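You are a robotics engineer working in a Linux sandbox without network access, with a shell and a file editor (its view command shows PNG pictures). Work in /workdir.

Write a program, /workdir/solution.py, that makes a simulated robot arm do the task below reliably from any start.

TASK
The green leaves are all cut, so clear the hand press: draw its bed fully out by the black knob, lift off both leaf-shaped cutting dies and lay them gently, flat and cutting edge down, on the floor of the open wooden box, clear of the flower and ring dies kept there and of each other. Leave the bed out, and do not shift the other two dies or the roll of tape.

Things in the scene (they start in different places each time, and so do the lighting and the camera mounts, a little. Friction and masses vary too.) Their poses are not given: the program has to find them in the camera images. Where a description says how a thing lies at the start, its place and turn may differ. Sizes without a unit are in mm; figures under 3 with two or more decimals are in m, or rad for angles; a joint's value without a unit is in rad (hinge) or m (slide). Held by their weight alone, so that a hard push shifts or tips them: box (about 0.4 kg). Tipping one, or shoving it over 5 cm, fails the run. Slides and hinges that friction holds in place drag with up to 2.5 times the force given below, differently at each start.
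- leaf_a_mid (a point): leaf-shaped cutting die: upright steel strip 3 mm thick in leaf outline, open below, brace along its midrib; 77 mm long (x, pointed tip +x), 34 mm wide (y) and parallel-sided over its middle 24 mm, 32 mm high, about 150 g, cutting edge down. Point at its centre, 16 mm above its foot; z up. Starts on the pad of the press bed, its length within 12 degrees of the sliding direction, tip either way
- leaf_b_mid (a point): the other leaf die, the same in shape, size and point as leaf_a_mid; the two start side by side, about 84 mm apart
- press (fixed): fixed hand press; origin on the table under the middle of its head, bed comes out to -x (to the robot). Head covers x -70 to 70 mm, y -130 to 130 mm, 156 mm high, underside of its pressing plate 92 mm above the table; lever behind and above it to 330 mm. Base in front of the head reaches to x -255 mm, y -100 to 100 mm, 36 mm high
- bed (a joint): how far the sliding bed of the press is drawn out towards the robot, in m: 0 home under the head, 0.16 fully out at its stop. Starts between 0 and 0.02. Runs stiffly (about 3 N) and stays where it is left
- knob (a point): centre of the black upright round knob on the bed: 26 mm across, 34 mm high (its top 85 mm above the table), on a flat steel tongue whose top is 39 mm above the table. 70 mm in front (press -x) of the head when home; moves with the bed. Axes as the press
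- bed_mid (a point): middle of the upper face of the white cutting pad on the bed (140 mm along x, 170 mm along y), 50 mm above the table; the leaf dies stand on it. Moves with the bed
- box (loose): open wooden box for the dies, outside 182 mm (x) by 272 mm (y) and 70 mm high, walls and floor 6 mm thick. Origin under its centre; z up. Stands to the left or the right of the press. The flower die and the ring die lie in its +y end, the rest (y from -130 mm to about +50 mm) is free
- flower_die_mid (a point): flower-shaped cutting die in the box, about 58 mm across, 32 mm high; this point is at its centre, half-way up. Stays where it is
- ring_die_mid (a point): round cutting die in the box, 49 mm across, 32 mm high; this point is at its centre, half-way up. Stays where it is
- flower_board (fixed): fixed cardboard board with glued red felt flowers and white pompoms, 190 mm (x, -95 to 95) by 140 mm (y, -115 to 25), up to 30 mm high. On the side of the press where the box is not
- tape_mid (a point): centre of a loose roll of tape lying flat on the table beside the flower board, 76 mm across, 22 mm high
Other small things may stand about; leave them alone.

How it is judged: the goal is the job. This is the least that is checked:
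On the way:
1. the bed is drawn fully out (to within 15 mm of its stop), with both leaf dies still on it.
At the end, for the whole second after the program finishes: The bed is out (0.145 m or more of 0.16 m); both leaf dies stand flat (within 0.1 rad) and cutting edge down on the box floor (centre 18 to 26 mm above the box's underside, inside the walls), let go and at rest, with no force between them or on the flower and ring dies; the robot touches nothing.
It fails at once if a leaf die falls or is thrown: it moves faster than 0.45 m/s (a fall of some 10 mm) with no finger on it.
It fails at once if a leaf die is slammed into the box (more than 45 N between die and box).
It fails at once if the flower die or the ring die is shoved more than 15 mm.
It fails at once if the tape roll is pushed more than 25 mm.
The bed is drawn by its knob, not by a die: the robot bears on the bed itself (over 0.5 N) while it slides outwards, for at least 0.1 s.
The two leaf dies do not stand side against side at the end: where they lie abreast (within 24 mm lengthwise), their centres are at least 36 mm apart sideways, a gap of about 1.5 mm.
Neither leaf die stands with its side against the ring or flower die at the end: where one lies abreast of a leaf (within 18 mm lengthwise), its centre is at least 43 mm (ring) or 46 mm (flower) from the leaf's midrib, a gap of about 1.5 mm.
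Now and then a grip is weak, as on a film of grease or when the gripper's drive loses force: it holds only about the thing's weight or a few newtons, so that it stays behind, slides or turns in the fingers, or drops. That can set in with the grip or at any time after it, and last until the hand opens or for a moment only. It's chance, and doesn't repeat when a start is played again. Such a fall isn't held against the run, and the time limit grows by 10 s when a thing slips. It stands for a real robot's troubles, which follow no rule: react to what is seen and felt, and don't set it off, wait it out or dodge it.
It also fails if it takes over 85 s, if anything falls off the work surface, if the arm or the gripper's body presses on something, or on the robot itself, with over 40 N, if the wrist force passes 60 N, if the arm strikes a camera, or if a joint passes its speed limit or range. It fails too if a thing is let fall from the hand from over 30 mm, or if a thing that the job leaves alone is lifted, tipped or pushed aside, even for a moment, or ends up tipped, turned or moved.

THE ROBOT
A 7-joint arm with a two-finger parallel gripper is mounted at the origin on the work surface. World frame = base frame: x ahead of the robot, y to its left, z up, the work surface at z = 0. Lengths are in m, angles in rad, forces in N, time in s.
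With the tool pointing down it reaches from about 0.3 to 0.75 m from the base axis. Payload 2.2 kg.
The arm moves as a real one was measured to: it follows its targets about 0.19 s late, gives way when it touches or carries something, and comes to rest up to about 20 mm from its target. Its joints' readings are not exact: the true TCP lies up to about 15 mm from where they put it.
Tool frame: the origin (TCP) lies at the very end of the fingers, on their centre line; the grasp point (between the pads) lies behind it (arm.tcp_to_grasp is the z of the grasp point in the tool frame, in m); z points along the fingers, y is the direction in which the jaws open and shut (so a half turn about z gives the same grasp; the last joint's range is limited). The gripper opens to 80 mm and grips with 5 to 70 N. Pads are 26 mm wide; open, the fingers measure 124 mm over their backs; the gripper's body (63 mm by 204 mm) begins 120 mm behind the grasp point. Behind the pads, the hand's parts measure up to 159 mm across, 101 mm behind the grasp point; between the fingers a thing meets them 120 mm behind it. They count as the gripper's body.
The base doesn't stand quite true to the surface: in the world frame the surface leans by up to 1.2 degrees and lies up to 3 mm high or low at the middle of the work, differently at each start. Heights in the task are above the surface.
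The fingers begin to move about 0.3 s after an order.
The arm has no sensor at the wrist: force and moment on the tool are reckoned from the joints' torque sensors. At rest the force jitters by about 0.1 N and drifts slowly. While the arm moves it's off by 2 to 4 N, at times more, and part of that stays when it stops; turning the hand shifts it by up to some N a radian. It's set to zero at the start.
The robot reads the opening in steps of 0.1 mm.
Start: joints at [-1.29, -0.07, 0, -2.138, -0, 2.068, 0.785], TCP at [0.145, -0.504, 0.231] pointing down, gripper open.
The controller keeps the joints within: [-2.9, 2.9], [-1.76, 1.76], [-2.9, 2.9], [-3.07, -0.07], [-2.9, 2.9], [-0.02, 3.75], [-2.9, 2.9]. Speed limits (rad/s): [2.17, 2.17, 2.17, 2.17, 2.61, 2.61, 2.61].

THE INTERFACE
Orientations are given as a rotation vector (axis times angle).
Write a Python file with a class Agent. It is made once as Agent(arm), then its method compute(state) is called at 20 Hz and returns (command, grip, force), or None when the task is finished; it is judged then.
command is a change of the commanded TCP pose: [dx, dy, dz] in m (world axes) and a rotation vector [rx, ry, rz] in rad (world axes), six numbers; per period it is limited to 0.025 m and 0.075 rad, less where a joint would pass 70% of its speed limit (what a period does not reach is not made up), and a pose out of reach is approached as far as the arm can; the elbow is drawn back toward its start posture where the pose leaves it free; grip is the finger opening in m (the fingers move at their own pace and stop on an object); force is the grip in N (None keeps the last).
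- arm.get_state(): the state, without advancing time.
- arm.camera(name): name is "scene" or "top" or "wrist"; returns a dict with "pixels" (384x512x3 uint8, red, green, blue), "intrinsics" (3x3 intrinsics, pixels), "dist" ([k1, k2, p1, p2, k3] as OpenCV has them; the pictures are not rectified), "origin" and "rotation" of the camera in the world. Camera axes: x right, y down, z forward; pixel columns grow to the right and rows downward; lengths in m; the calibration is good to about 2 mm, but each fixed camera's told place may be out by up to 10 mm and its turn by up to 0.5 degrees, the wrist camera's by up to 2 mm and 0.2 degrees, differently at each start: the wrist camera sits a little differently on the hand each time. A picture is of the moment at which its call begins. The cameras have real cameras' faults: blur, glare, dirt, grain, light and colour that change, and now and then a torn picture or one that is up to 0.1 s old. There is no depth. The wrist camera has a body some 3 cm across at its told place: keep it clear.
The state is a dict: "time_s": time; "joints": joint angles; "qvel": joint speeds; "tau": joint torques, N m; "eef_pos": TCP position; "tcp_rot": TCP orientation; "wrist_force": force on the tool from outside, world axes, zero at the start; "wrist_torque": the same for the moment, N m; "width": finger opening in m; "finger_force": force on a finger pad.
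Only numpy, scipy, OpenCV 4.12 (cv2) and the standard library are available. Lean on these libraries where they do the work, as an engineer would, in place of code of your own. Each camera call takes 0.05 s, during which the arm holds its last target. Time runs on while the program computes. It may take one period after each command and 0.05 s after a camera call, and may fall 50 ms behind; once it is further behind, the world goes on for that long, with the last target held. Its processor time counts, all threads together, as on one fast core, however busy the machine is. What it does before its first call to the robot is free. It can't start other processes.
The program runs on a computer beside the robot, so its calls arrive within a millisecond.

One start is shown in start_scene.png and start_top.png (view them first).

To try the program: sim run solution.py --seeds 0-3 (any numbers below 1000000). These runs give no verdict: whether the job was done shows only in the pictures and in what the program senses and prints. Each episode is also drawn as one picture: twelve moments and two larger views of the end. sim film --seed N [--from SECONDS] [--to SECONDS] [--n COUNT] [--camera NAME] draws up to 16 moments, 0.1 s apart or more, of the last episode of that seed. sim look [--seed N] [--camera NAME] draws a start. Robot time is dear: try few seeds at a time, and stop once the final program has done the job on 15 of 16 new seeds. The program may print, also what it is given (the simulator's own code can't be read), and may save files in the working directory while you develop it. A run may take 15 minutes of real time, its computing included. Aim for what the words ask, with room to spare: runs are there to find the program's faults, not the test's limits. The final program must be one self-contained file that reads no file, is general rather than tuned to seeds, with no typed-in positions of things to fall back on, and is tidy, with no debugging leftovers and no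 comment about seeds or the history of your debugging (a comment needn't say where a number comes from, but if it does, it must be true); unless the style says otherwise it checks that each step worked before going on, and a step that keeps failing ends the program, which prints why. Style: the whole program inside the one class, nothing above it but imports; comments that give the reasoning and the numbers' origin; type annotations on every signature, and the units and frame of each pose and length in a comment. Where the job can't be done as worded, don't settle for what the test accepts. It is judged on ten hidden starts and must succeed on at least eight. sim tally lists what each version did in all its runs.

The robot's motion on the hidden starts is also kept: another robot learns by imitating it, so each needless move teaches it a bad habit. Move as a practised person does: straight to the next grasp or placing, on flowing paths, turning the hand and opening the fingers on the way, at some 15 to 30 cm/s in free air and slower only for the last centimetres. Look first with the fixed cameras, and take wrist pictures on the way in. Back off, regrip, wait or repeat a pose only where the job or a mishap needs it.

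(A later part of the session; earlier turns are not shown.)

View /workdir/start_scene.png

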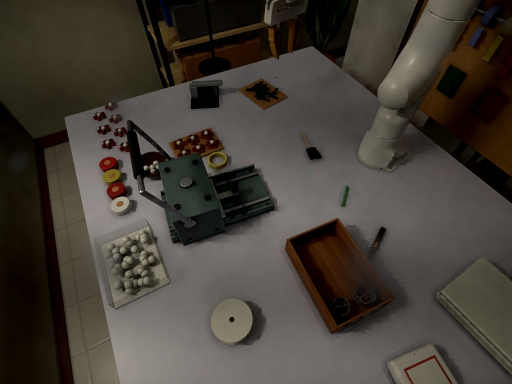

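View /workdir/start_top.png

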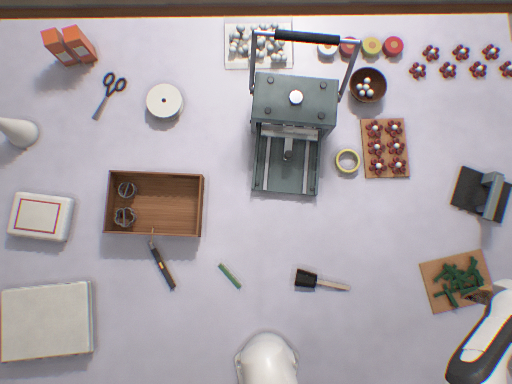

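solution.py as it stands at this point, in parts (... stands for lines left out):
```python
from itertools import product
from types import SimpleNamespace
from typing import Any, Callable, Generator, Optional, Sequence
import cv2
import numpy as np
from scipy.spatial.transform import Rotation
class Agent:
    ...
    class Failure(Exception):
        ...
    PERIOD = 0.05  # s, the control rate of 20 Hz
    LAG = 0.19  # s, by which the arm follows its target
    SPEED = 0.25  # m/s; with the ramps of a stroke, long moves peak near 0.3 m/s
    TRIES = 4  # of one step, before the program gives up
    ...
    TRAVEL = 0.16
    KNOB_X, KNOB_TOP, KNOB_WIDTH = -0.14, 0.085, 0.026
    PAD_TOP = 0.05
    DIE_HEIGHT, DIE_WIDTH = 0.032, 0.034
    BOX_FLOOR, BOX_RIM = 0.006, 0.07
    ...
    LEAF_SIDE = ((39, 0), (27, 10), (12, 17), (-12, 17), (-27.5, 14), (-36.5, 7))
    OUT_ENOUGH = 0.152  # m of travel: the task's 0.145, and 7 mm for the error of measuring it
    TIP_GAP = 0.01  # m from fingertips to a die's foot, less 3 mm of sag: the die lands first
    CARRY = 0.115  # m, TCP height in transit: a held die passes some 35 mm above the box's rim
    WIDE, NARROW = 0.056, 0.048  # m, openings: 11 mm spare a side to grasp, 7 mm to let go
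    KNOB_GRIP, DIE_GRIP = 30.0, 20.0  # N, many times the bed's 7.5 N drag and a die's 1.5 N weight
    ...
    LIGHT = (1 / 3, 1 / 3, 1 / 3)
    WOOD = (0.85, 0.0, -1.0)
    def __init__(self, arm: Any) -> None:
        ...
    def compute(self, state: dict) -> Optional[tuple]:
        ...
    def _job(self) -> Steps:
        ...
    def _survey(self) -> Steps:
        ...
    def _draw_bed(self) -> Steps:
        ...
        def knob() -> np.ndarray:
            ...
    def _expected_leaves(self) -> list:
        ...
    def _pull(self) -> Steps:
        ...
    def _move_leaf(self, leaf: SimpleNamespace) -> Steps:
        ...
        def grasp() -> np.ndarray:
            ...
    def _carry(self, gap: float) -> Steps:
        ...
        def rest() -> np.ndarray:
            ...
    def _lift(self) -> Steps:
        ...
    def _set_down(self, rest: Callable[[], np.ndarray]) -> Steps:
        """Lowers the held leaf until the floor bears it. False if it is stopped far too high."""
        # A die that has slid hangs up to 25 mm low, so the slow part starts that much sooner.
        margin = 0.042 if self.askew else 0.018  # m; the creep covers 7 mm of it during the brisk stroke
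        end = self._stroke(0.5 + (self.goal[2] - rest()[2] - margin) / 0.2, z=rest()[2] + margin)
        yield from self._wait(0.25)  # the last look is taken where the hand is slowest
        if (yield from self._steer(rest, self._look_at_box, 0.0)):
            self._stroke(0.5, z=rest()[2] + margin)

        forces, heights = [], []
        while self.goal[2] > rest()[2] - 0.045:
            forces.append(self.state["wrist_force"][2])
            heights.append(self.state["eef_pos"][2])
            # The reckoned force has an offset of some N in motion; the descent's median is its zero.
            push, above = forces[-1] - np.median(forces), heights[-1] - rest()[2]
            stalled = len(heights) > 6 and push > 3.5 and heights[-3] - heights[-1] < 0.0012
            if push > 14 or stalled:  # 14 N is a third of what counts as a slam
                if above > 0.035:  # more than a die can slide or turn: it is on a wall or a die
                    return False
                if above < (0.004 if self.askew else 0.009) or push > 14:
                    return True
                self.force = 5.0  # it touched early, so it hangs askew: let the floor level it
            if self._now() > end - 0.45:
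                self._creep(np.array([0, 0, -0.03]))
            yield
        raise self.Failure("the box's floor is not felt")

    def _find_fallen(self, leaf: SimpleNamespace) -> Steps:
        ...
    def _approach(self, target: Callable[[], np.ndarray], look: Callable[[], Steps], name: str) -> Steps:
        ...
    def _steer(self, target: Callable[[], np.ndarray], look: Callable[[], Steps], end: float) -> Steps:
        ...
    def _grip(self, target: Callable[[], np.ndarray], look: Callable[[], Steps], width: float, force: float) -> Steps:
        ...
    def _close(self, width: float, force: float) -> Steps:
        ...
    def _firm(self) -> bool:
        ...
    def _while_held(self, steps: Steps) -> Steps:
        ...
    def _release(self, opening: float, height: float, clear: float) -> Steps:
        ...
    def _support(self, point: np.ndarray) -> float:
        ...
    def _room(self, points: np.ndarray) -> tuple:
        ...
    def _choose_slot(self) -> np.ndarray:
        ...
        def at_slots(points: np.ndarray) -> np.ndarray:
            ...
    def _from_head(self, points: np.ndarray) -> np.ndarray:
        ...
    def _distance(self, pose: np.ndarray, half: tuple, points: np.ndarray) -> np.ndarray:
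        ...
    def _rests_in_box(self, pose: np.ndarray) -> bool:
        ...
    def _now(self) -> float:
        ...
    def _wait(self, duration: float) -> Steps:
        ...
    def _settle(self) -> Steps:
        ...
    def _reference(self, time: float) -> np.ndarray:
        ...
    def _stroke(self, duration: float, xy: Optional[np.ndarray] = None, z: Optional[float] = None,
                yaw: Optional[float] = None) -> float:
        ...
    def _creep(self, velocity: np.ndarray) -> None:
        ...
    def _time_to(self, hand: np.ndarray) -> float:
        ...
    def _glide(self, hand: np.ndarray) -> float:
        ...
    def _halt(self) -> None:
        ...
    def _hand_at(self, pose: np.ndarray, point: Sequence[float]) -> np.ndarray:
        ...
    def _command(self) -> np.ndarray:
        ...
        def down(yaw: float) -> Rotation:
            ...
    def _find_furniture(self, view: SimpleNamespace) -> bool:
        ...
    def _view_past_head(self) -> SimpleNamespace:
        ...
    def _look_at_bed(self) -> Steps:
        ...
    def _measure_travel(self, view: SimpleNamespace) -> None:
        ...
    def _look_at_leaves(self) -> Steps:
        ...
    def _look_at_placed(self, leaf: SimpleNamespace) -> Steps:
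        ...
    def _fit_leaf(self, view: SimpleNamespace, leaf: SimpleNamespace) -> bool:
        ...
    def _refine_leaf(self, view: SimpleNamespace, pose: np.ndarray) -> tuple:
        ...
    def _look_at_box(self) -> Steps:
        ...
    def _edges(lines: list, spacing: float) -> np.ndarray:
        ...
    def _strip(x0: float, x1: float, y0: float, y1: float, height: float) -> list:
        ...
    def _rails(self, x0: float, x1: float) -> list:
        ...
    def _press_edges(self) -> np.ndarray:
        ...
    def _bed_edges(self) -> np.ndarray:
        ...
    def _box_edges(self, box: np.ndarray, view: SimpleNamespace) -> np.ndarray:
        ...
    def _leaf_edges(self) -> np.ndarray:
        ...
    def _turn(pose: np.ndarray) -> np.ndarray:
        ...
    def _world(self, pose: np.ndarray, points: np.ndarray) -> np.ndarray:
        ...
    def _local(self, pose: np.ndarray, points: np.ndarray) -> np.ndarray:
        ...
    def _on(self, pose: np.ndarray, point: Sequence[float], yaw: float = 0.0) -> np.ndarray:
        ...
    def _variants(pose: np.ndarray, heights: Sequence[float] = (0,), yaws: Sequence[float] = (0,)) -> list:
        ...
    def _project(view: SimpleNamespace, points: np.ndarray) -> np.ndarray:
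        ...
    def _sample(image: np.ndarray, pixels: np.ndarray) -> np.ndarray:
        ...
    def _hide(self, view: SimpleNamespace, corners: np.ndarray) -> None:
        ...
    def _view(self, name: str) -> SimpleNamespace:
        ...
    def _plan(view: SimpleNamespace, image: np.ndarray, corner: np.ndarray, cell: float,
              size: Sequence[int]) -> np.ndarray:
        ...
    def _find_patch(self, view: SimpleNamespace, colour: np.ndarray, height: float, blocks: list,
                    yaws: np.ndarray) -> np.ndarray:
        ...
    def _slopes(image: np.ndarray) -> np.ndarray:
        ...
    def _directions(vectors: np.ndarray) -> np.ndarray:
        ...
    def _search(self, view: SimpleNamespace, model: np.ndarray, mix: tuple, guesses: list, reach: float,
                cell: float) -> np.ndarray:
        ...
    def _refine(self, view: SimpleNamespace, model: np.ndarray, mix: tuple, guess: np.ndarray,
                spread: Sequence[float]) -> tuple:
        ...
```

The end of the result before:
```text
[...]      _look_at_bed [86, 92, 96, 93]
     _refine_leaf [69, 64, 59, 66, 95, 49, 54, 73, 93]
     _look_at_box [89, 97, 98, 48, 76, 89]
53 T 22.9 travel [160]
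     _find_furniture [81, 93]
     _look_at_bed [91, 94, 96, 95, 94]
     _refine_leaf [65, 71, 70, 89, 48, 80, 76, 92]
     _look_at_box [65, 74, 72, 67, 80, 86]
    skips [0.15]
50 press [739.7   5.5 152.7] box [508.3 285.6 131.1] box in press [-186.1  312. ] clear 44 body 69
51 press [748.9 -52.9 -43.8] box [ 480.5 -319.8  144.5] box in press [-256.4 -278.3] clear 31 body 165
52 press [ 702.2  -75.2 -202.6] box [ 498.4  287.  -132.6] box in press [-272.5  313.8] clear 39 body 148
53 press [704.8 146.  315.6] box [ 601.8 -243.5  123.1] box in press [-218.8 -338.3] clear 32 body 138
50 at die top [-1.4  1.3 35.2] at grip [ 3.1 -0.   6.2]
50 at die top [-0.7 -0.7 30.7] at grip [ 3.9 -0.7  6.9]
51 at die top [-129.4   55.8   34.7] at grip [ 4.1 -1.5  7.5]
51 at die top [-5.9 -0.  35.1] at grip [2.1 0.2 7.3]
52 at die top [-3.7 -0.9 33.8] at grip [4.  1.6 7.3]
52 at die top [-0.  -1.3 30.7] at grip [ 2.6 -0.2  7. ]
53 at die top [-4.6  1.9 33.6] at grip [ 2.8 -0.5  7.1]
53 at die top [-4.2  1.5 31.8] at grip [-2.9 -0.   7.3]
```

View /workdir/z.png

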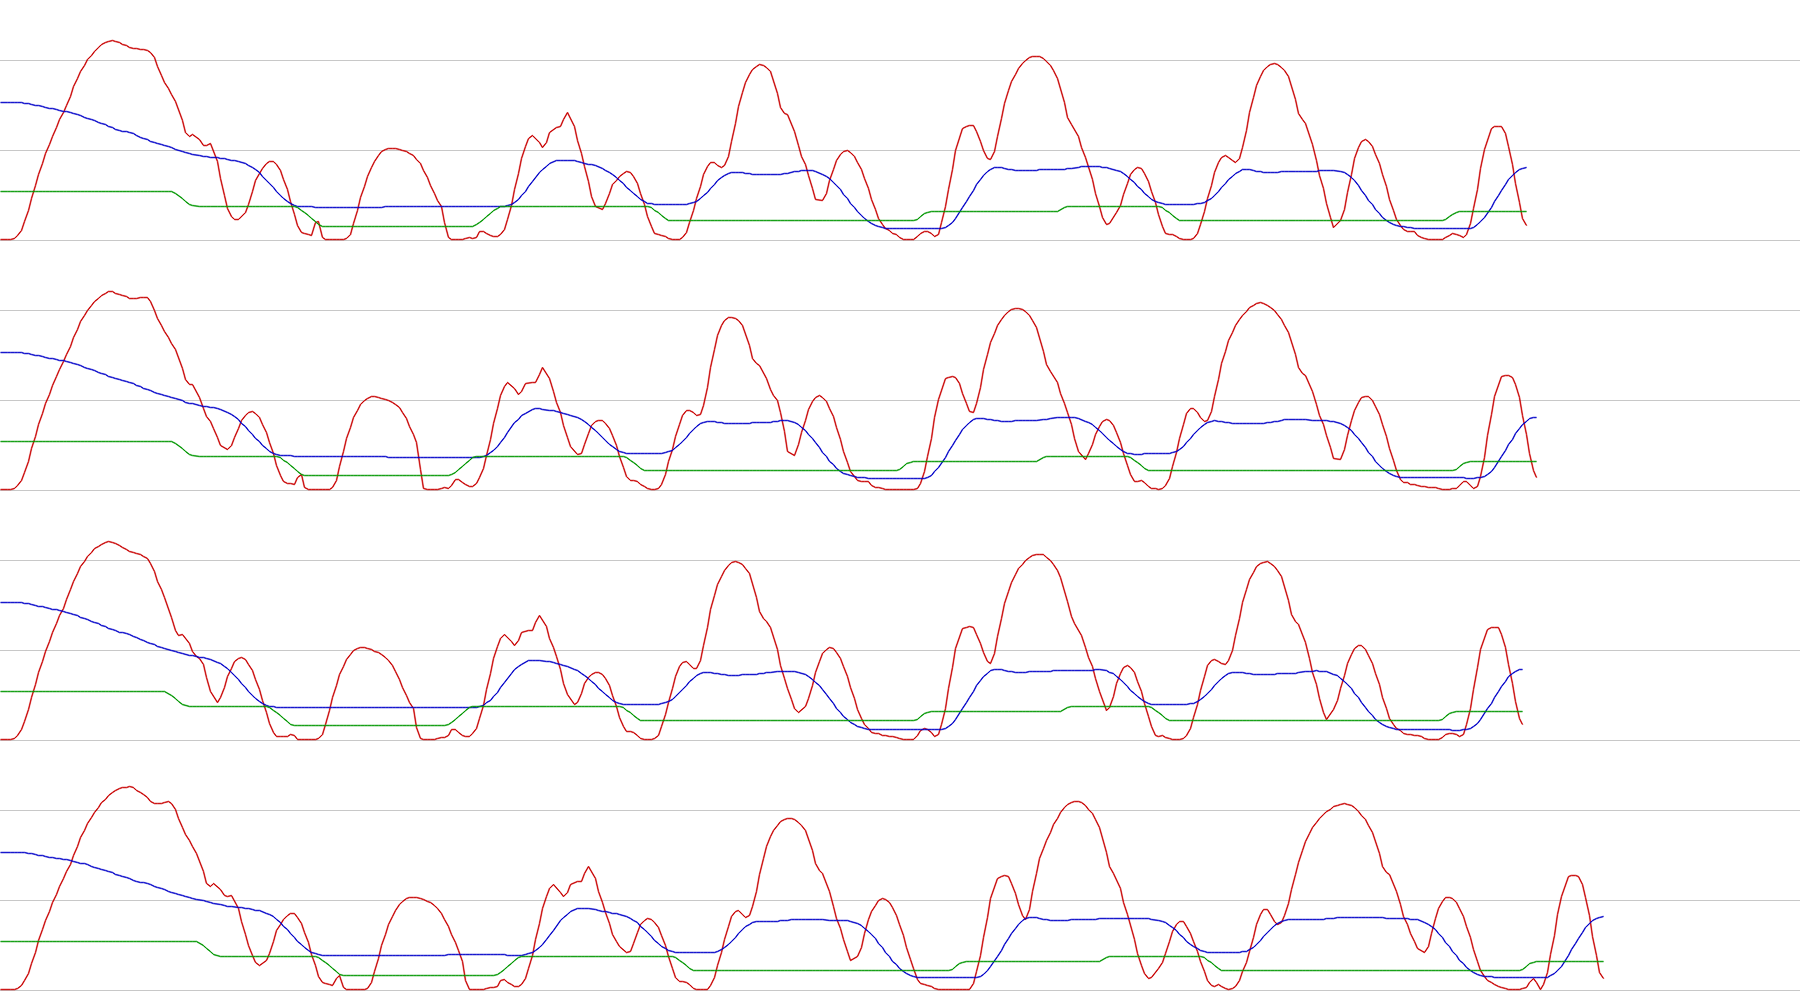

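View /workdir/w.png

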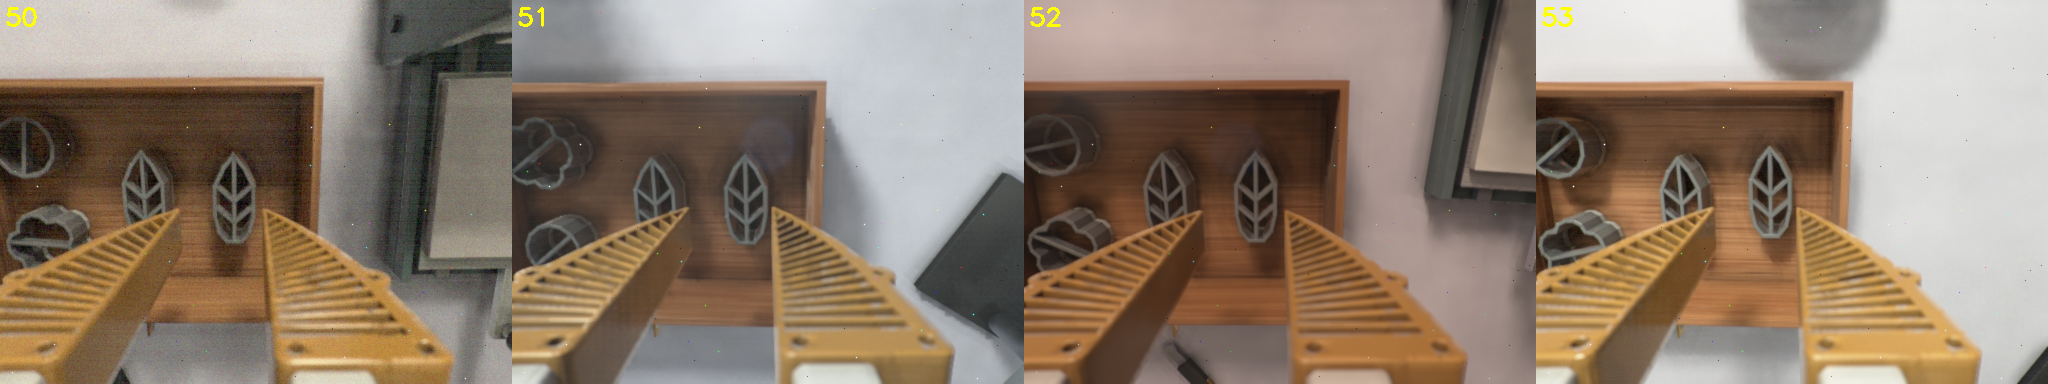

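```bash
cd /workdir; sed -i 's/# 14 N is a third of what counts as a slam/# 14 N is under a third of what counts as a slam/' solution.py; sed -n 1,420p solution.py
```

```bash
cd /workdir; sed -n 420,640p solution.py; python3 - <<'E'
import ast
t=ast.parse(open('solution.py').read())
print([type(n).__name__ for n in t.body])
src=open('solution.py').read()
for n in ast.walk(t):
    if isinstance(n,ast.FunctionDef):
        assert n.returns and all(a.annotation or a.arg=='self' for a in n.args.args),n.name
        if src.count(n.name)<2: print('unused',n.name)
E
```

```text
from itertools import product
from types import SimpleNamespace
from typing import Any, Callable, Generator, Optional, Sequence

import cv2
import numpy as np
from scipy.spatial.transform import Rotation


class Agent:
    """Draws the press bed out by its knob, then moves both leaf dies into the box.

    The top camera gives the press and the box to a centimetre or two. The wrist camera then finds
    each target on the way in. Its told pose shares the joints' reading error, so a target seen
    with it is right relative to the fingers. The job is a generator that yields once a period.

    Units are m, rad, s and N, and the frame is the world's, unless a comment says otherwise.
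      pose:  a thing's [x, y, z, tilt about x, tilt about y, yaw]; its origin is on its underside.
      hand:  the TCP's [x, y, z, yaw], fingers down; yaw is the heading of the tool's x axis.
      model: a thing's edges in its own frame, in rows of [point, 1 mm step along the edge, signed].
             On a signed edge the left side, seen from above, is the brighter one.
      view:  an undistorted picture in log RGB, its camera, and a mask of the usable pixels.
    """

    Steps = Generator[None, None, Any]  # a part of the job: yields each period, returns its result

    class Failure(Exception):
        """A step cannot be done; the text says why."""

    PERIOD = 0.05  # s, the control rate of 20 Hz
    LAG = 0.19  # s, by which the arm follows its target
    SPEED = 0.25  # m/s; with the ramps of a stroke, long moves peak near 0.3 m/s
    TRIES = 4  # of one step, before the program gives up

    # Sizes from the task, in m; heights are above the table. The bed's frame is the press's,
    # carried along by the bed.
    TRAVEL = 0.16
    KNOB_X, KNOB_TOP, KNOB_WIDTH = -0.14, 0.085, 0.026
    PAD_TOP = 0.05
    DIE_HEIGHT, DIE_WIDTH = 0.032, 0.034
    BOX_FLOOR, BOX_RIM = 0.006, 0.07
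    # One side of a leaf's outline from the tip back, in mm in its frame, read off wrist pictures.
    LEAF_SIDE = ((39, 0), (27, 10), (12, 17), (-12, 17), (-27.5, 14), (-36.5, 7))

    OUT_ENOUGH = 0.152  # m of travel: the task's 0.145, and 7 mm for the error of measuring it
    TIP_GAP = 0.01  # m from fingertips to a die's foot, less 3 mm of sag: the die lands first
    CARRY = 0.115  # m, TCP height in transit: a held die passes some 35 mm above the box's rim
    WIDE, NARROW = 0.056, 0.048  # m, openings: 11 mm spare a side to grasp, 7 mm to let go
    KNOB_GRIP, DIE_GRIP = 30.0, 20.0  # N, many times the bed's 7.5 N drag and a die's 1.5 N weight

    # Weights on log R, G, B. LIGHT is brightness; WOOD is high where it is orange and dark.
    LIGHT = (1 / 3, 1 / 3, 1 / 3)
    WOOD = (0.85, 0.0, -1.0)

    def __init__(self, arm: Any) -> None:
        cv2.setNumThreads(1)  # all threads' time counts, and the pictures are too small to gain
        self.arm = arm
        self.leaf_model = self._leaf_edges()
        # Points in m in a leaf's frame: its outline, and that with the narrowly open fingers' backs.
        self.outline = np.array([(x, side * y, 0) for x, y in self.LEAF_SIDE for side in (1, -1)]) / 1000
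        fingers = list(product((-0.013, 0.013), np.linspace(-0.046, 0.046, 7), (0,)))
        self.footprint = np.vstack([self.outline, fingers])
        self.lens_maps: dict = {}  # for undistorting, by camera name

        self.state = arm.get_state()
        self.sent_pos = np.array(self.state["eef_pos"])  # the commanded TCP pose, summed up here
        self.sent_rot = Rotation.from_rotvec(self.state["tcp_rot"])
        self.goal = np.append(self.sent_pos, self.sent_rot.as_euler("ZYX")[0])  # hand, after all strokes
        self.strokes: list = []  # (start time, duration, change of hand)
        self.trim = np.zeros(6)  # shift and rotation vector added to overcome the joints' friction
        self.anchored = False  # True while the hand rests against what it holds
        self.opening, self.force = 0.08, self.KNOB_GRIP
        self.firm_width = 0.0  # m, the opening when the held leaf was lifted
        self.askew = False  # True if that leaf may since have moved in the fingers

        self.bed, self.box = np.zeros(6), np.zeros(6)  # poses, set by the survey
        self.travel = 0.01  # m that the bed is out; the middle of its starting range until seen
        self.bed_seen = False  # by the wrist camera
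        self.waiting: list = []  # leaves yet to move, the next first: pose, and sure if well seen
        self.placed: list = []  # poses of the leaves in the box
        self.script = self._job()

    def compute(self, state: dict) -> Optional[tuple]:
        """Advances the job by one period."""
        self.state = state
        try:
            next(self.script)
        except StopIteration:
            return None
        except self.Failure as failure:
            print(f"Stopped: {failure}.")
            return None
        return self._command(), self.opening, self.force

    # ------------------------------------------------------------------------------- the job

    def _job(self) -> Steps:
        """The whole task. Each step checks its own result and raises Failure if it cannot get it."""
        yield from self._survey()
        yield from self._draw_bed()
        while self.waiting:
            yield from self._move_leaf(self.waiting[0])
            self.placed.append(self.waiting.pop(0).pose)
        yield from self._settle()
        print("Done: the bed is out and both leaf dies stand in the box.")

    def _survey(self) -> Steps:
        """Finds the press and the box. A torn picture is soon replaced by a good one."""
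        for _ in range(self.TRIES):
            if self._find_furniture(self._view("top")):
                return
            yield
        raise self.Failure("the top camera does not show the press and the box")

    def _draw_bed(self) -> Steps:
        """Pulls the bed out, and checks by sight while the hand heads for the first leaf."""
        def knob() -> np.ndarray:
            # The pads cover the knob's upper 28 mm, and the tips stay 18 mm above the tongue.
            return self._hand_at(self.bed, (self.KNOB_X, 0, 0.057))

        for _ in range(self.TRIES):
            # From 50 mm above the knob the camera sees the rails and the bed's front together.
            self._stroke(self._time_to(knob()), z=self.bed[2] + self.KNOB_TOP + 0.05)
            yield from self._approach(knob, self._look_at_bed, "knob")
            if (yield from self._grip(knob, self._look_at_bed, self.KNOB_WIDTH, self.KNOB_GRIP)):
                yield from self._pull()
            yield from self._release(self.WIDE, self.bed[2] + 0.125, self.bed[2] + self.KNOB_TOP)

            if self.travel > self.TRAVEL - 0.02:  # as far as the hand's own way can tell
                self._glide(self._hand_at(self._expected_leaves()[0], (0, 0, 0)))
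            yield from self._wait(0.3)  # for the fingers to rise out of the way of the base's front
            for _ in range(self.TRIES):
                if (yield from self._look_at_bed()):
                    break
                yield
            else:
                raise self.Failure("the wrist camera does not show the bed after the pull")
            if self.travel >= self.OUT_ENOUGH:
                self.waiting = [SimpleNamespace(pose=pose, sure=False) for pose in self._expected_leaves()]
                self.box[2] = self.bed[2]  # the table is at much the same height there
                return
            print(f"The bed is only {1000 * self.travel:.0f} mm out; taking the knob again.")
        raise self.Failure("the bed does not come fully out")

    def _expected_leaves(self) -> list:
        """The poses about which to search for the leaves: 84 mm apart, in the middle of the pad.

        The one nearer the box comes first, so that neither is carried over the other.
        """
        side = np.sign(self._local(self.bed, self.box[:3])[1])
        return [self._on(self.bed, (0, y, self.PAD_TOP)) for y in (0.042 * side, -0.042 * side)]

    def _pull(self) -> Steps:
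        """Draws the gripped knob until the bed's stop halts the hand or the knob slips out."""
        start, out = self.state["eef_pos"].copy(), -self._turn(self.bed)[:, 0]
        length = self.TRAVEL - self.travel
        # The brisk stroke ends short. A creep overlaps its end and meets the stop too slowly to
        # jolt the dies. The arm gives about 1 mm per N, so 40 mm beyond the stop is the limit.
        aim = self.goal[:3] + out * max(length - 0.012, 0)
        end = self._stroke(0.5 + length / 0.16, xy=aim[:2], z=aim[2])
        moved = [0.0] * 3  # m along the slide, one for each period
        while self.state["width"] > self.KNOB_WIDTH - 0.009:  # the pads give 3 mm; more is a slip
            moved.append((self.state["eef_pos"] - start) @ out)
            beyond = (self._reference(self._now())[:3] - start) @ out - moved[-1]
            stalled = beyond > 0.016 and moved[-1] - moved[-3] < 0.001  # more than the drag can cause
            if self._now() > end + self.LAG and (stalled or beyond > 0.04):
                break
            if moved[-1] > length + 0.025:
                break  # the fingers must be sliding along the knob
            if self._now() > end - 0.6:
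                self._creep(0.045 * out)
            yield
        # A knob that slipped out has stayed behind by about the pads' width.
        drawn = float(np.clip(moved[-1] - (0 if self._firm() else 0.026), 0, length + 0.01))
        self.bed[:3] += out * drawn
        self.travel = min(self.travel + drawn, self.TRAVEL)

    def _move_leaf(self, leaf: SimpleNamespace) -> Steps:
        """Brings one leaf into the box, finding and taking it again if it gets away."""
        def grasp() -> np.ndarray:
            return self._hand_at(leaf.pose, (0, 0, self.TIP_GAP))

        for _ in range(self.TRIES):
            yield from self._approach(grasp, self._look_at_leaves, "leaf die")
            if not (yield from self._grip(grasp, self._look_at_leaves, self.DIE_WIDTH, self.DIE_GRIP)):
                print("The grasp missed the leaf die; looking again.")
                yield from self._release(self.WIDE, self.bed[2] + self.CARRY, self.bed[2] + self.KNOB_TOP)
                yield from self._find_fallen(leaf)
                continue

            gap = self.state["eef_pos"][2] - leaf.pose[2]  # m, fingertips above the die's foot
            delivered = yield from self._while_held(self._carry(gap))
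            # The leaf is under the hand, or has flown on with it for the 0.15 s of its fall.
            now = self._now()
            drift = self._reference(now) - self._reference(now - 0.15)
            spot = self.state["eef_pos"] + np.append(drift[:2], 0)
            if delivered and not self.askew:  # take the floor's height as felt, within reason
                self.box[2] += np.clip(spot[2] - gap - self.BOX_FLOOR - self.box[2], -0.01, 0.01)
            leaf.pose = np.array([*spot[:2], self._support(spot), 0, 0, self.goal[3]])
            yield from self._release(self.NARROW, self.box[2] + self.CARRY, self.box[2] + self.BOX_RIM)

            if not (delivered and (yield from self._look_at_placed(leaf))):
                print("The leaf die is not where it should be; looking for it.")
                yield from self._find_fallen(leaf)
            if self._rests_in_box(leaf.pose):
                return
        raise self.Failure("a leaf die keeps getting away")

    def _carry(self, gap: float) -> Steps:
        """Lifts the gripped leaf, whose foot is gap m below the TCP, and sets it down in the box."""
        slot = self._choose_slot()

        def rest() -> np.ndarray:
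            return self._hand_at(self._on(self.box, (*slot[:2], self.BOX_FLOOR), slot[2]), (0, 0, gap))

        yield from self._lift()
        self.firm_width, self.askew = self.state["width"], False
        for _ in range(self.TRIES):
            yield from self._approach(rest, self._look_at_box, "box")
            if (yield from self._set_down(rest)):
                return
            print("The leaf die met something above the box's floor; trying again.")
            self._halt()
            self._stroke(0.7, z=self.box[2] + self.CARRY)
            yield from self._settle()
        raise self.Failure("the way down into the box is blocked")

    def _lift(self) -> Steps:
        """Rises until the gripped leaf may move sideways. A grip that fades at once is made anew."""
        low, high = self.goal[2], max(self.box[2], self.bed[2]) + self.CARRY
        for _ in range(self.TRIES):
            self._stroke(0.4 + (high - low) / 0.2, z=high)
            while self._firm() and self._reference(self._now())[2] < high - 0.025:
                yield
            self.anchored = False
            if self._firm():
                return
            print("The grip went weak; putting the leaf die back to grip it again.")
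            self._halt()
            self._stroke(0.3, z=low)
            yield from self._settle()
            self.opening = self.NARROW
            yield from self._wait(0.45)  # the fingers' 0.3 s delay, and their way out
            yield from self._close(self.DIE_WIDTH, self.DIE_GRIP)
        raise self.Failure("the grip on a leaf die keeps going weak")

    def _set_down(self, rest: Callable[[], np.ndarray]) -> Steps:
        """Lowers the held leaf until the floor bears it. False if it is stopped far too high."""
        # A die that has slid hangs up to 25 mm low, so the slow part starts that much sooner.
        margin = 0.042 if self.askew else 0.018  # m; the creep covers 7 mm of it during the brisk stroke
        end = self._stroke(0.5 + (self.goal[2] - rest()[2] - margin) / 0.2, z=rest()[2] + margin)
        yield from self._wait(0.25)  # the last look is taken where the hand is slowest
        if (yield from self._steer(rest, self._look_at_box, 0.0)):
            self._stroke(0.5, z=rest()[2] + margin)

        forces, heights = [], []
        while self.goal[2] > rest()[2] - 0.045:
            forces.append(self.state["wrist_force"][2])
            heights.append(self.state["eef_pos"][2])
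            # The reckoned force has an offset of some N in motion; the descent's median is its zero.
            push, above = forces[-1] - np.median(forces), heights[-1] - rest()[2]
            stalled = len(heights) > 6 and push > 3.5 and heights[-3] - heights[-1] < 0.0012
            if push > 14 or stalled:  # 14 N is under a third of what counts as a slam
                if above > 0.035:  # more than a die can slide or turn: it is on a wall or a die
                    return False
                if above < (0.004 if self.askew else 0.009) or push > 14:
                    return True
                self.force = 5.0  # it touched early, so it hangs askew: let the floor level it
            if self._now() > end - 0.45:
                self._creep(np.array([0, 0, -0.03]))
            yield
        raise self.Failure("the box's floor is not felt")

    def _find_fallen(self, leaf: SimpleNamespace) -> Steps:
        """Searches about leaf.pose for a leaf standing on the table, the box's floor or the pad."""
        spot, yaw = leaf.pose.copy(), self.goal[3]
        ahead, left = np.array([np.cos(yaw), np.sin(yaw)]), np.array([-np.sin(yaw), np.cos(yaw)])
        self.opening = 0.08
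        # From 40 mm short of the spot the fingers do not hide it. Side views see behind walls.
        for aside in (0, 0.07, -0.07):
            stand = np.array([*(spot[:2] - 0.04 * ahead + aside * left), self.box[2] + 0.14, yaw])
            self._stroke(self._time_to(stand), xy=stand[:2], z=stand[2], yaw=yaw)
            yield from self._settle()
            view = self._view_past_head()
            for other in self.placed + [waiting.pose for waiting in self.waiting[1:]]:
                self._hide(view, self._world(other, self.outline + (0, 0, self.DIE_HEIGHT)))
            for level in (self.bed[2] + self.PAD_TOP, self.box[2] + self.BOX_FLOOR / 2):
                guesses = self._variants(np.array([*spot[:2], level, 0, 0, 0]), yaws=np.arange(0, 2 * np.pi, 0.1))
                pose = self._search(view, self.leaf_model, self.LIGHT, guesses, 0.11, 0.0015)
                pose[2] = self._support(pose[:3])
                pose, score = self._refine_leaf(view, pose)
                # The ring die or an edge of the press can score 0.5, so the limit is higher here.
                if score > 0.58 and abs(pose[2] - level) < 0.02:
                    leaf.pose, leaf.sure = pose, True
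                    return
        raise self.Failure("a leaf die slipped out and is not seen standing upright nearby")

    # --------------------------------------------------------------- reaching and gripping

    def _approach(self, target: Callable[[], np.ndarray], look: Callable[[], Steps], name: str) -> Steps:
        """Glides to above a target hand, steering by wrist pictures, until it is time to descend."""
        end, next_look, seen = self._glide(target()), 0.0, False
        while True:
            gap = np.linalg.norm(self.state["eef_pos"][:2] - self.goal[:2])
            if self.opening > 0 and gap < 0.2:
                self.opening = self.WIDE
            # Over the last 40 mm the descent blends in. That way takes 0.4 s, and the tips need
            # 0.6 s to come down to the target's top, so the hand is in line by then.
            if seen and gap < 0.04 and end - self._now() < 0.45:
                return
            if gap < 0.11 and self._now() >= next_look:
                if (yield from self._steer(target, look, end)):
                    seen = gap < 0.07  # from further off the pictures are blurred by the speed
                next_look = self._now() + 0.15
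            if self._now() > end + 2.5:
                raise self.Failure(f"the wrist camera does not show the {name}")
            yield

    def _steer(self, target: Callable[[], np.ndarray], look: Callable[[], Steps], end: float) -> Steps:
        """Takes one look, and bends the path to reach the corrected target by the time end."""
        if not (yield from look()):
            return False
        hand = target()
        self._stroke(max(0.4, end - self._now()), xy=hand[:2], yaw=hand[3])
        return True

    def _grip(self, target: Callable[[], np.ndarray], look: Callable[[], Steps], width: float, force: float) -> Steps:
        """Descends to a target hand and grips. False if the tips land on something or hold nothing."""
        free = self.state["wrist_force"][2]
        end = self._stroke(0.5 + (self.goal[2] - target()[2]) / 0.18, z=target()[2])
        yield from self._wait(0.25)  # the last look is taken where the hand is slowest
        if (yield from self._steer(target, look, 0.0)):
            self._stroke(0.4, z=target()[2])
        # The order to close takes 0.3 s, so it goes out just before the hand arrives.
        while self._now() < end - 0.2:
            if self.state["wrist_force"][2] > free + 12:  # N, thrice the error in motion
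                return False
            yield
        return (yield from self._close(width, force))

    def _close(self, width: float, force: float) -> Steps:
        """Closes the fingers. True if they stop on something of the given width."""
        self.opening, self.force = 0.0, force
        deadline = self._now() + 1.2
        yield from self._wait(0.3)
        while not self._firm() and self._now() < deadline:
            yield
        self.anchored = True
        return abs(self.state["width"] - width) < 0.006

    def _firm(self) -> bool:
        """Whether the pads press about as hard as they were ordered to."""
        return self.state["finger_force"] > 0.8 * self.force

    def _while_held(self, steps: Steps) -> Steps:
        """Runs steps to their end while watching the grip. False as soon as the die is gone."""
        for _ in steps:
            yield
            if self.state["width"] < self.DIE_WIDTH - 0.007:
                return False
            # The fingers bend more as a die slides to their tips: 0.3 mm less width for some 5 mm.
            if not self._firm() or self.state["width"] < self.firm_width - 0.0003:
                self.askew = True
        return True

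    def _release(self, opening: float, height: float, clear: float) -> Steps:
        """Lets go and rises to the TCP z height; returns on passing the z clear."""
        self.opening, self.anchored = opening, True
        self._halt()
        # The target comes back to the hand during the fingers' delay, or the arm would spring.
        here = self.state["eef_pos"]
        self._stroke(0.3, xy=here[:2], z=here[2])
        deadline = self._now() + 1.2
        yield from self._wait(0.3)
        while self.state["width"] < min(opening - 0.01, 0.038) and self._now() < deadline:
            yield
        self.anchored = False
        self._stroke(0.4 + abs(height - here[2]) / 0.22, z=height)
        while self._reference(self._now())[2] < clear:
            yield

    # ----------------------------------------------------------------------- room in the box

    def _support(self, point: np.ndarray) -> float:
        """The z of the surface under a world point: the pad, the box's floor or the table."""
        if self._distance(self._on(self.bed, (0.005, 0, 0)), (0.07, 0.085), point) < 0:
            return self.bed[2] + self.PAD_TOP
        if self._distance(self.box, (0.088, 0.133), point) < 0:
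            return self.box[2] + self.BOX_FLOOR
        return (self.bed[2] + self.box[2]) / 2

    def _room(self, points: np.ndarray) -> tuple:
        """Least distances from sets of points in the box's frame: to its walls, to the dies in it."""
        walls = np.minimum(0.085 - abs(points[..., 0]), 0.13 - abs(points[..., 1]))
        dies = 0.056 - points[..., 1]  # the flower and ring dies keep beyond this y
        for other in self.placed:
            dies = np.minimum(dies, self._distance(other, (0.039, 0.017), self._world(self.box, points)))
        return walls.min(-1), dies.min(-1)

    def _choose_slot(self) -> np.ndarray:
        """[x, y, yaw] in the box's frame with 8 mm of room all round, as near the middle as can be.

        Above the middle the wrist camera sees both end walls, and room is left for the second leaf.
        """
        slots = np.array(list(product(np.arange(-10, 11, 2) * 0.004, np.arange(-26, 9) * 0.004, (0, np.pi / 2))))

        def at_slots(points: np.ndarray) -> np.ndarray:
            # Points in a leaf's frame, given in the box's for every slot.
            turned = points[:, [1, 0, 2]] * (-1, 1, 1)
            return np.where(slots[:, 2, None, None] > 0, turned, points) + (slots * (1, 1, 0))[:, None]

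        # The gripper's body comes down to the height of the press's head, which may stand close by.
        body = at_slots(np.array(list(product((-0.032, 0.032), np.linspace(-0.102, 0.102, 5), (0,)))))
        head = self._from_head(self._world(self.box, body))
        room = np.min([*self._room(at_slots(self.footprint)), head.min(1)], 0)
        # A mm of room is worth 10 mm of way in x or 30 mm in y, and 3 mm a quarter turn of the hand.
        return slots[np.argmax(room.clip(None, 0.008) - abs(slots) @ (0.1, 0.033, 0.002))]

    def _from_head(self, points: np.ndarray) -> np.ndarray:
        """Level distances of world points from the press's head, with 10 mm for the lever's pivots."""
```

```text
        """Level distances of world points from the press's head, with 10 mm for the lever's pivots."""
        return self._distance(self._on(self.bed, (self.travel, 0, 0)), (0.07, 0.14), points)

    def _distance(self, pose: np.ndarray, half: tuple, points: np.ndarray) -> np.ndarray:
        """Level distances of world points from a rectangle at a pose; negative inside it."""
        beyond = abs(self._local(pose, points)[..., :2]) - half
        return np.linalg.norm(beyond.clip(0), axis=-1) + beyond.max(-1).clip(None, 0)

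    def _rests_in_box(self, pose: np.ndarray) -> bool:
        """Whether a leaf at this pose may stay: in the box, and clear of the other dies."""
        walls, dies = self._room(self._local(self.box, self._world(pose, self.outline)))
        finger_room, _ = self._room(self._local(self.box, self._world(pose, self.footprint)))
        # One that fell against a wall might lean on it, so it is moved if the fingers fit beside it.
        return dies > 0.004 and (walls > 0.003 or (walls > -0.006 and finger_room < -0.006))

    # -------------------------------------------------------------------------------- motion

    def _now(self) -> float:
        """The time, which camera calls advance within a period."""
        return self.arm.get_state()["time_s"]

    def _wait(self, duration: float) -> Steps:
        """Lets duration s pass while the strokes run on."""
        end = self._now() + duration
        while self._now() < end - 1e-3:
            yield

    def _settle(self) -> Steps:
        """Lets the arm finish its strokes."""
        yield from self._wait(max(start + span for start, span, _ in self.strokes) + self.LAG - self._now())

    def _reference(self, time: float) -> np.ndarray:
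        """The planned hand at a time. Strokes are half cosines that add up, so corners are rounded."""
        hand = self.goal.copy()
        for start, span, change in self.strokes:
            if time < start + span:
                hand -= change * (1 + np.cos(np.pi * max(time - start, 0) / span)) / 2
        return hand

    def _stroke(self, duration: float, xy: Optional[np.ndarray] = None, z: Optional[float] = None,
                yaw: Optional[float] = None) -> float:
        """Starts to move the given parts of the hand's goal to new values; returns the end time."""
        goal, now = self.goal.copy(), self._now()
        for part, value in ((slice(0, 2), xy), (2, z), (3, yaw)):
            if value is not None:
                goal[part] = value
        self.strokes.append((now, duration, goal - self.goal))
        self.goal = goal
        return now + duration

    def _creep(self, velocity: np.ndarray) -> None:
        """Called each period, adds a steady velocity in m/s that builds up in 0.4 s."""
        aim = self.goal[:3] + velocity * self.PERIOD
        self._stroke(0.4, xy=aim[:2], z=aim[2])

    def _time_to(self, hand: np.ndarray) -> float:
        """Duration of a level move to a hand: 0.45 s for the ramps, turning at about 0.8 rad/s."""
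        way = hand - self._reference(self._now())
        return 0.45 + max(np.linalg.norm(way[:2]) / self.SPEED, abs(way[3]) / 0.8)

    def _glide(self, hand: np.ndarray) -> float:
        """Starts a move to a hand's x, y and yaw, round the press's head; returns the end time."""
        now, span = self._now(), self._time_to(hand)
        self._stroke(span, xy=hand[:2], yaw=hand[3])
        shares = np.linspace(0, 1, 15)
        hands = [self._reference(now + share * span) for share in shares]
        swept = np.array([self._world(np.array([*at[:3], 0, 0, at[3]]), self.footprint) for at in hands])
        # If the straight way passes within 25 mm of the head, thrice the arm's error in motion,
        # it bows out to the front by the least that will do.
        out, bump = -self._turn(self.bed)[:, 0], np.sin(np.pi * shares)[:, None, None] ** 2
        wanted = min(0.025, self._from_head(swept[[0, -1]]).min() - 0.003)
        for bow in np.arange(0, 0.1, 0.005):
            if self._from_head(swept + bow * bump * out).min() >= wanted:
                break
        change = np.array([*(bow * out[:2]), 0, 0])
        self.strokes += [(now, span / 2, change), (now + span / 2, span / 2, -change)]
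        return now + span

    def _halt(self) -> None:
        """Drops what is left of all strokes."""
        self.goal, self.strokes = self._reference(self._now()), []

    def _hand_at(self, pose: np.ndarray, point: Sequence[float]) -> np.ndarray:
        """The hand at a point in a thing's frame, with the jaws along the thing's y axis.

        Of the two yaws that do so, the one with the camera outwards keeps the last joint in range.
        The choice leans to the present yaw, so that it cannot flip from one look to the next.
        """
        position = self._world(pose, np.array(point))
        outward = np.arctan2(position[1], position[0]) / 2
        liked = np.clip(self.goal[3], outward, outward + 0.3)
        return np.append(position, liked + (pose[5] - liked + np.pi / 2) % np.pi - np.pi / 2)

    def _command(self) -> np.ndarray:
        """This period's change of the commanded pose: the reference plus the trim."""
        def down(yaw: float) -> Rotation:
            # The tool's orientation with the fingers straight down.
            return Rotation.from_euler("ZX", [yaw, np.pi])

        state = self.arm.get_state()
        ahead = self._reference(state["time_s"] + self.PERIOD)
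        due = self._reference(state["time_s"] + self.PERIOD - self.LAG)  # where the arm should be now
        if self.anchored:
            self.trim *= 0.8  # friction turns round with the next move, which the old trim would bend
        else:
            # Friction leaves the arm up to 10 mm short. That error is integrated at 2.5 /s, slow
            # against the lag, and only under some 4 cm/s: in fast moves it would wind up.
            error = np.append(due[:3] - state["eef_pos"],
                              (down(due[3]) * Rotation.from_rotvec(state["tcp_rot"]).inv()).as_rotvec())
            speed = abs(ahead - due) / self.LAG
            level = np.linalg.norm(speed[:2])
            speeds = np.array([level, level, max(level, speed[2]), level, level, max(level, speed[3] / 5)])
            calm = 1 / (1 + (speeds / 0.04) ** 2)
            bound = np.repeat([0.008, 0.04], 3)  # m and rad; larger errors are contact, not friction
            self.trim += self.PERIOD * (2.5 * calm * error.clip(-bound, bound) - 2 * (1 - calm) * self.trim)
            self.trim = self.trim.clip(-3 * bound, 3 * bound)

        # Both parts stay just inside the limits per period, so that the sum kept here stays true.
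        shift = ahead[:3] + self.trim[:3] - self.sent_pos
        shift *= 0.024 / max(np.linalg.norm(shift), 0.024)
        turn = (Rotation.from_rotvec(self.trim[3:]) * down(ahead[3]) * self.sent_rot.inv()).as_rotvec()
        turn *= 0.07 / max(np.linalg.norm(turn), 0.07)
        self.sent_pos = self.sent_pos + shift
        self.sent_rot = Rotation.from_rotvec(turn) * self.sent_rot
        return np.append(shift, turn)

    # ------------------------------------------------------------------------ finding things
    # Scores run from 0 (no match) to 1. In sharp pictures the press and the box score 0.7 or more
    # and a leaf 0.55 or more; the limits leave room below that for blur and glare. The yields spread
    # the computing over periods, so that the arm keeps moving.

    def _find_furniture(self, view: SimpleNamespace) -> bool:
        """Sets the poses of the bed and the box from a fixed camera's view."""
        # log(R/G), less the table's, hardly depends on the light. It is about -0.1 on the teal
        # press and 0.25 on wood, and nothing else of either colour is as large.
        warmth = cv2.GaussianBlur(view.logs[..., 0] - view.logs[..., 1], (0, 0), 1.0)
        warmth -= np.median(warmth)
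        press = self._find_patch(view, np.clip(-warmth / 0.08, 0, 1), 0.156,
                                 [(-0.07, 0.07, 0.12), (-0.26, -0.07, 0.09)], np.arange(-0.7, 0.71, 0.1))
        box = self._find_patch(view, np.clip(warmth / 0.25, 0, 1), 0.05,
                               [(-0.095, 0.095, 0.14)], np.arange(-0.6, 0.61, 0.15))
        fits = []
        for pose, model, mix in ((press, self._press_edges(), self.LIGHT),
                                 (box, self._box_edges(box, view), self.WOOD)):
            guesses = self._variants(pose, yaws=np.arange(-0.09, 0.091, 0.03))
            pose = self._search(view, model, mix, guesses, 0.025, 0.003)
            fits.append(self._refine(view, model, mix, pose, (0.01, 0.01, 0.001, 0.001, 0.001, 0.05)))
        (press, press_score), (self.box, box_score) = fits
        self.bed = self._on(press, (-self.travel, 0, 0))

        # The outline is the same after a half turn. The +y end is the one mottled by grey dies;
        # the samples lie in the box's frame, at the height of their tops.
        end = np.array(list(product(np.arange(-0.06, 0.061, 0.003), np.arange(0.07, 0.106, 0.003), (0.038,))))
        ends = self._sample(warmth, self._project(view, self._world(self.box, np.stack([end, end * (1, -1, 1)]))))
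        mottle = ends.std(1) / ends.mean(1)
        if mottle[1] > 1.5 * mottle[0]:
            self.box[5] += np.pi
        return min(press_score, box_score) > 0.45

    def _view_past_head(self) -> SimpleNamespace:
        """A new wrist view, with what the press's head hides masked out."""
        view = self._view("wrist")
        head = np.array(list(product((-0.072, 0.07), (-0.13, 0.13), (0.092, 0.156))))  # press frame
        self._hide(view, self._world(self.bed, head + (self.travel, 0, 0)))
        return view

    def _look_at_bed(self) -> Steps:
        """Updates the bed's pose and travel from a new wrist picture."""
        view, model = self._view_past_head(), self._bed_edges()
        # Top camera and joints together may be 35 mm out, and blur can spoil the height of one look.
        guesses = self._variants(self.bed, (0, -0.01, 0.01), (0,) if self.bed_seen else (0, -0.03, 0.03))
        pose = self._search(view, model, self.LIGHT, guesses, 0.045, 0.0025)
        yield
        pose, score = self._refine(view, model, self.LIGHT, pose, (0.01, 0.01, 0.01, 0.005, 0.005, 0.03))
        if score < 0.5:
            return False
        self.bed, self.bed_seen = pose, True
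        self._measure_travel(view)
        return True

    def _measure_travel(self, view: SimpleNamespace) -> None:
        """Reads the bed's travel from how far ahead of it the base's front edge lies, if in view."""
        travels = np.arange(-0.01, min(self.travel + 0.025, self.TRAVEL + 0.01), 0.001)
        across = [y for y in np.arange(-0.096, 0.097, 0.004) if abs(y) > 0.018]  # beside the tongue
        # In the bed's frame. With the bed at its stop, the edge was measured at x = -92.5 mm.
        lines = np.array([[(travel - 0.2525, y, 0.028) for y in across] for travel in travels])
        pixels = self._project(view, self._world(self.bed, lines))
        # Brightness plus twice the warmth: the edge of the teal base outdoes that of its shadow.
        shade = self._sample(cv2.transform(view.logs, np.float32([[2.3, -1.6, 0.3]])), pixels)
        valid = self._sample(view.mask, pixels)
        both = valid[:-4] * valid[4:]
        step = ((shade[:-4] - shade[4:]) * both).sum(1) / np.maximum(both.sum(1), 12)
        if step.max() > 0.25:
            self.travel = float(np.clip(travels[2 + step.argmax()], 0, self.TRAVEL))

    def _look_at_leaves(self) -> Steps:
        """Updates the next leaf from a new wrist picture, and the other one while it is unsure."""
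        view = self._view_past_head()
        found = self._fit_leaf(view, self.waiting[0])
        for other in self.waiting[1:]:
            if not other.sure:
                yield
                self._fit_leaf(view, other)
        return found

    def _look_at_placed(self, leaf: SimpleNamespace) -> Steps:
        """Checks, as the hand rises, that the leaf stands upright where it was let go."""
        for _ in range(self.TRIES):
            view = self._view("wrist")
            pose = self._search(view, self.leaf_model, self.LIGHT,
                                self._variants(leaf.pose, yaws=(0, np.pi)), 0.012, 0.0012)
            pose, score = self._refine_leaf(view, pose)
            if score > 0.55:
                leaf.pose = pose
                return True
            yield from self._wait(0.1)
        return False

    def _fit_leaf(self, view: SimpleNamespace, leaf: SimpleNamespace) -> bool:
        """Updates a leaf's pose, if enough of it is in view."""
        # The veins repeat after 18 mm, so a leaf cut off by the picture's edge may fit one vein out.
['ImportFrom', 'ImportFrom', 'ImportFrom', 'Import', 'Import', 'ImportFrom', 'ClassDef']
unused __init__
unused compute
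```

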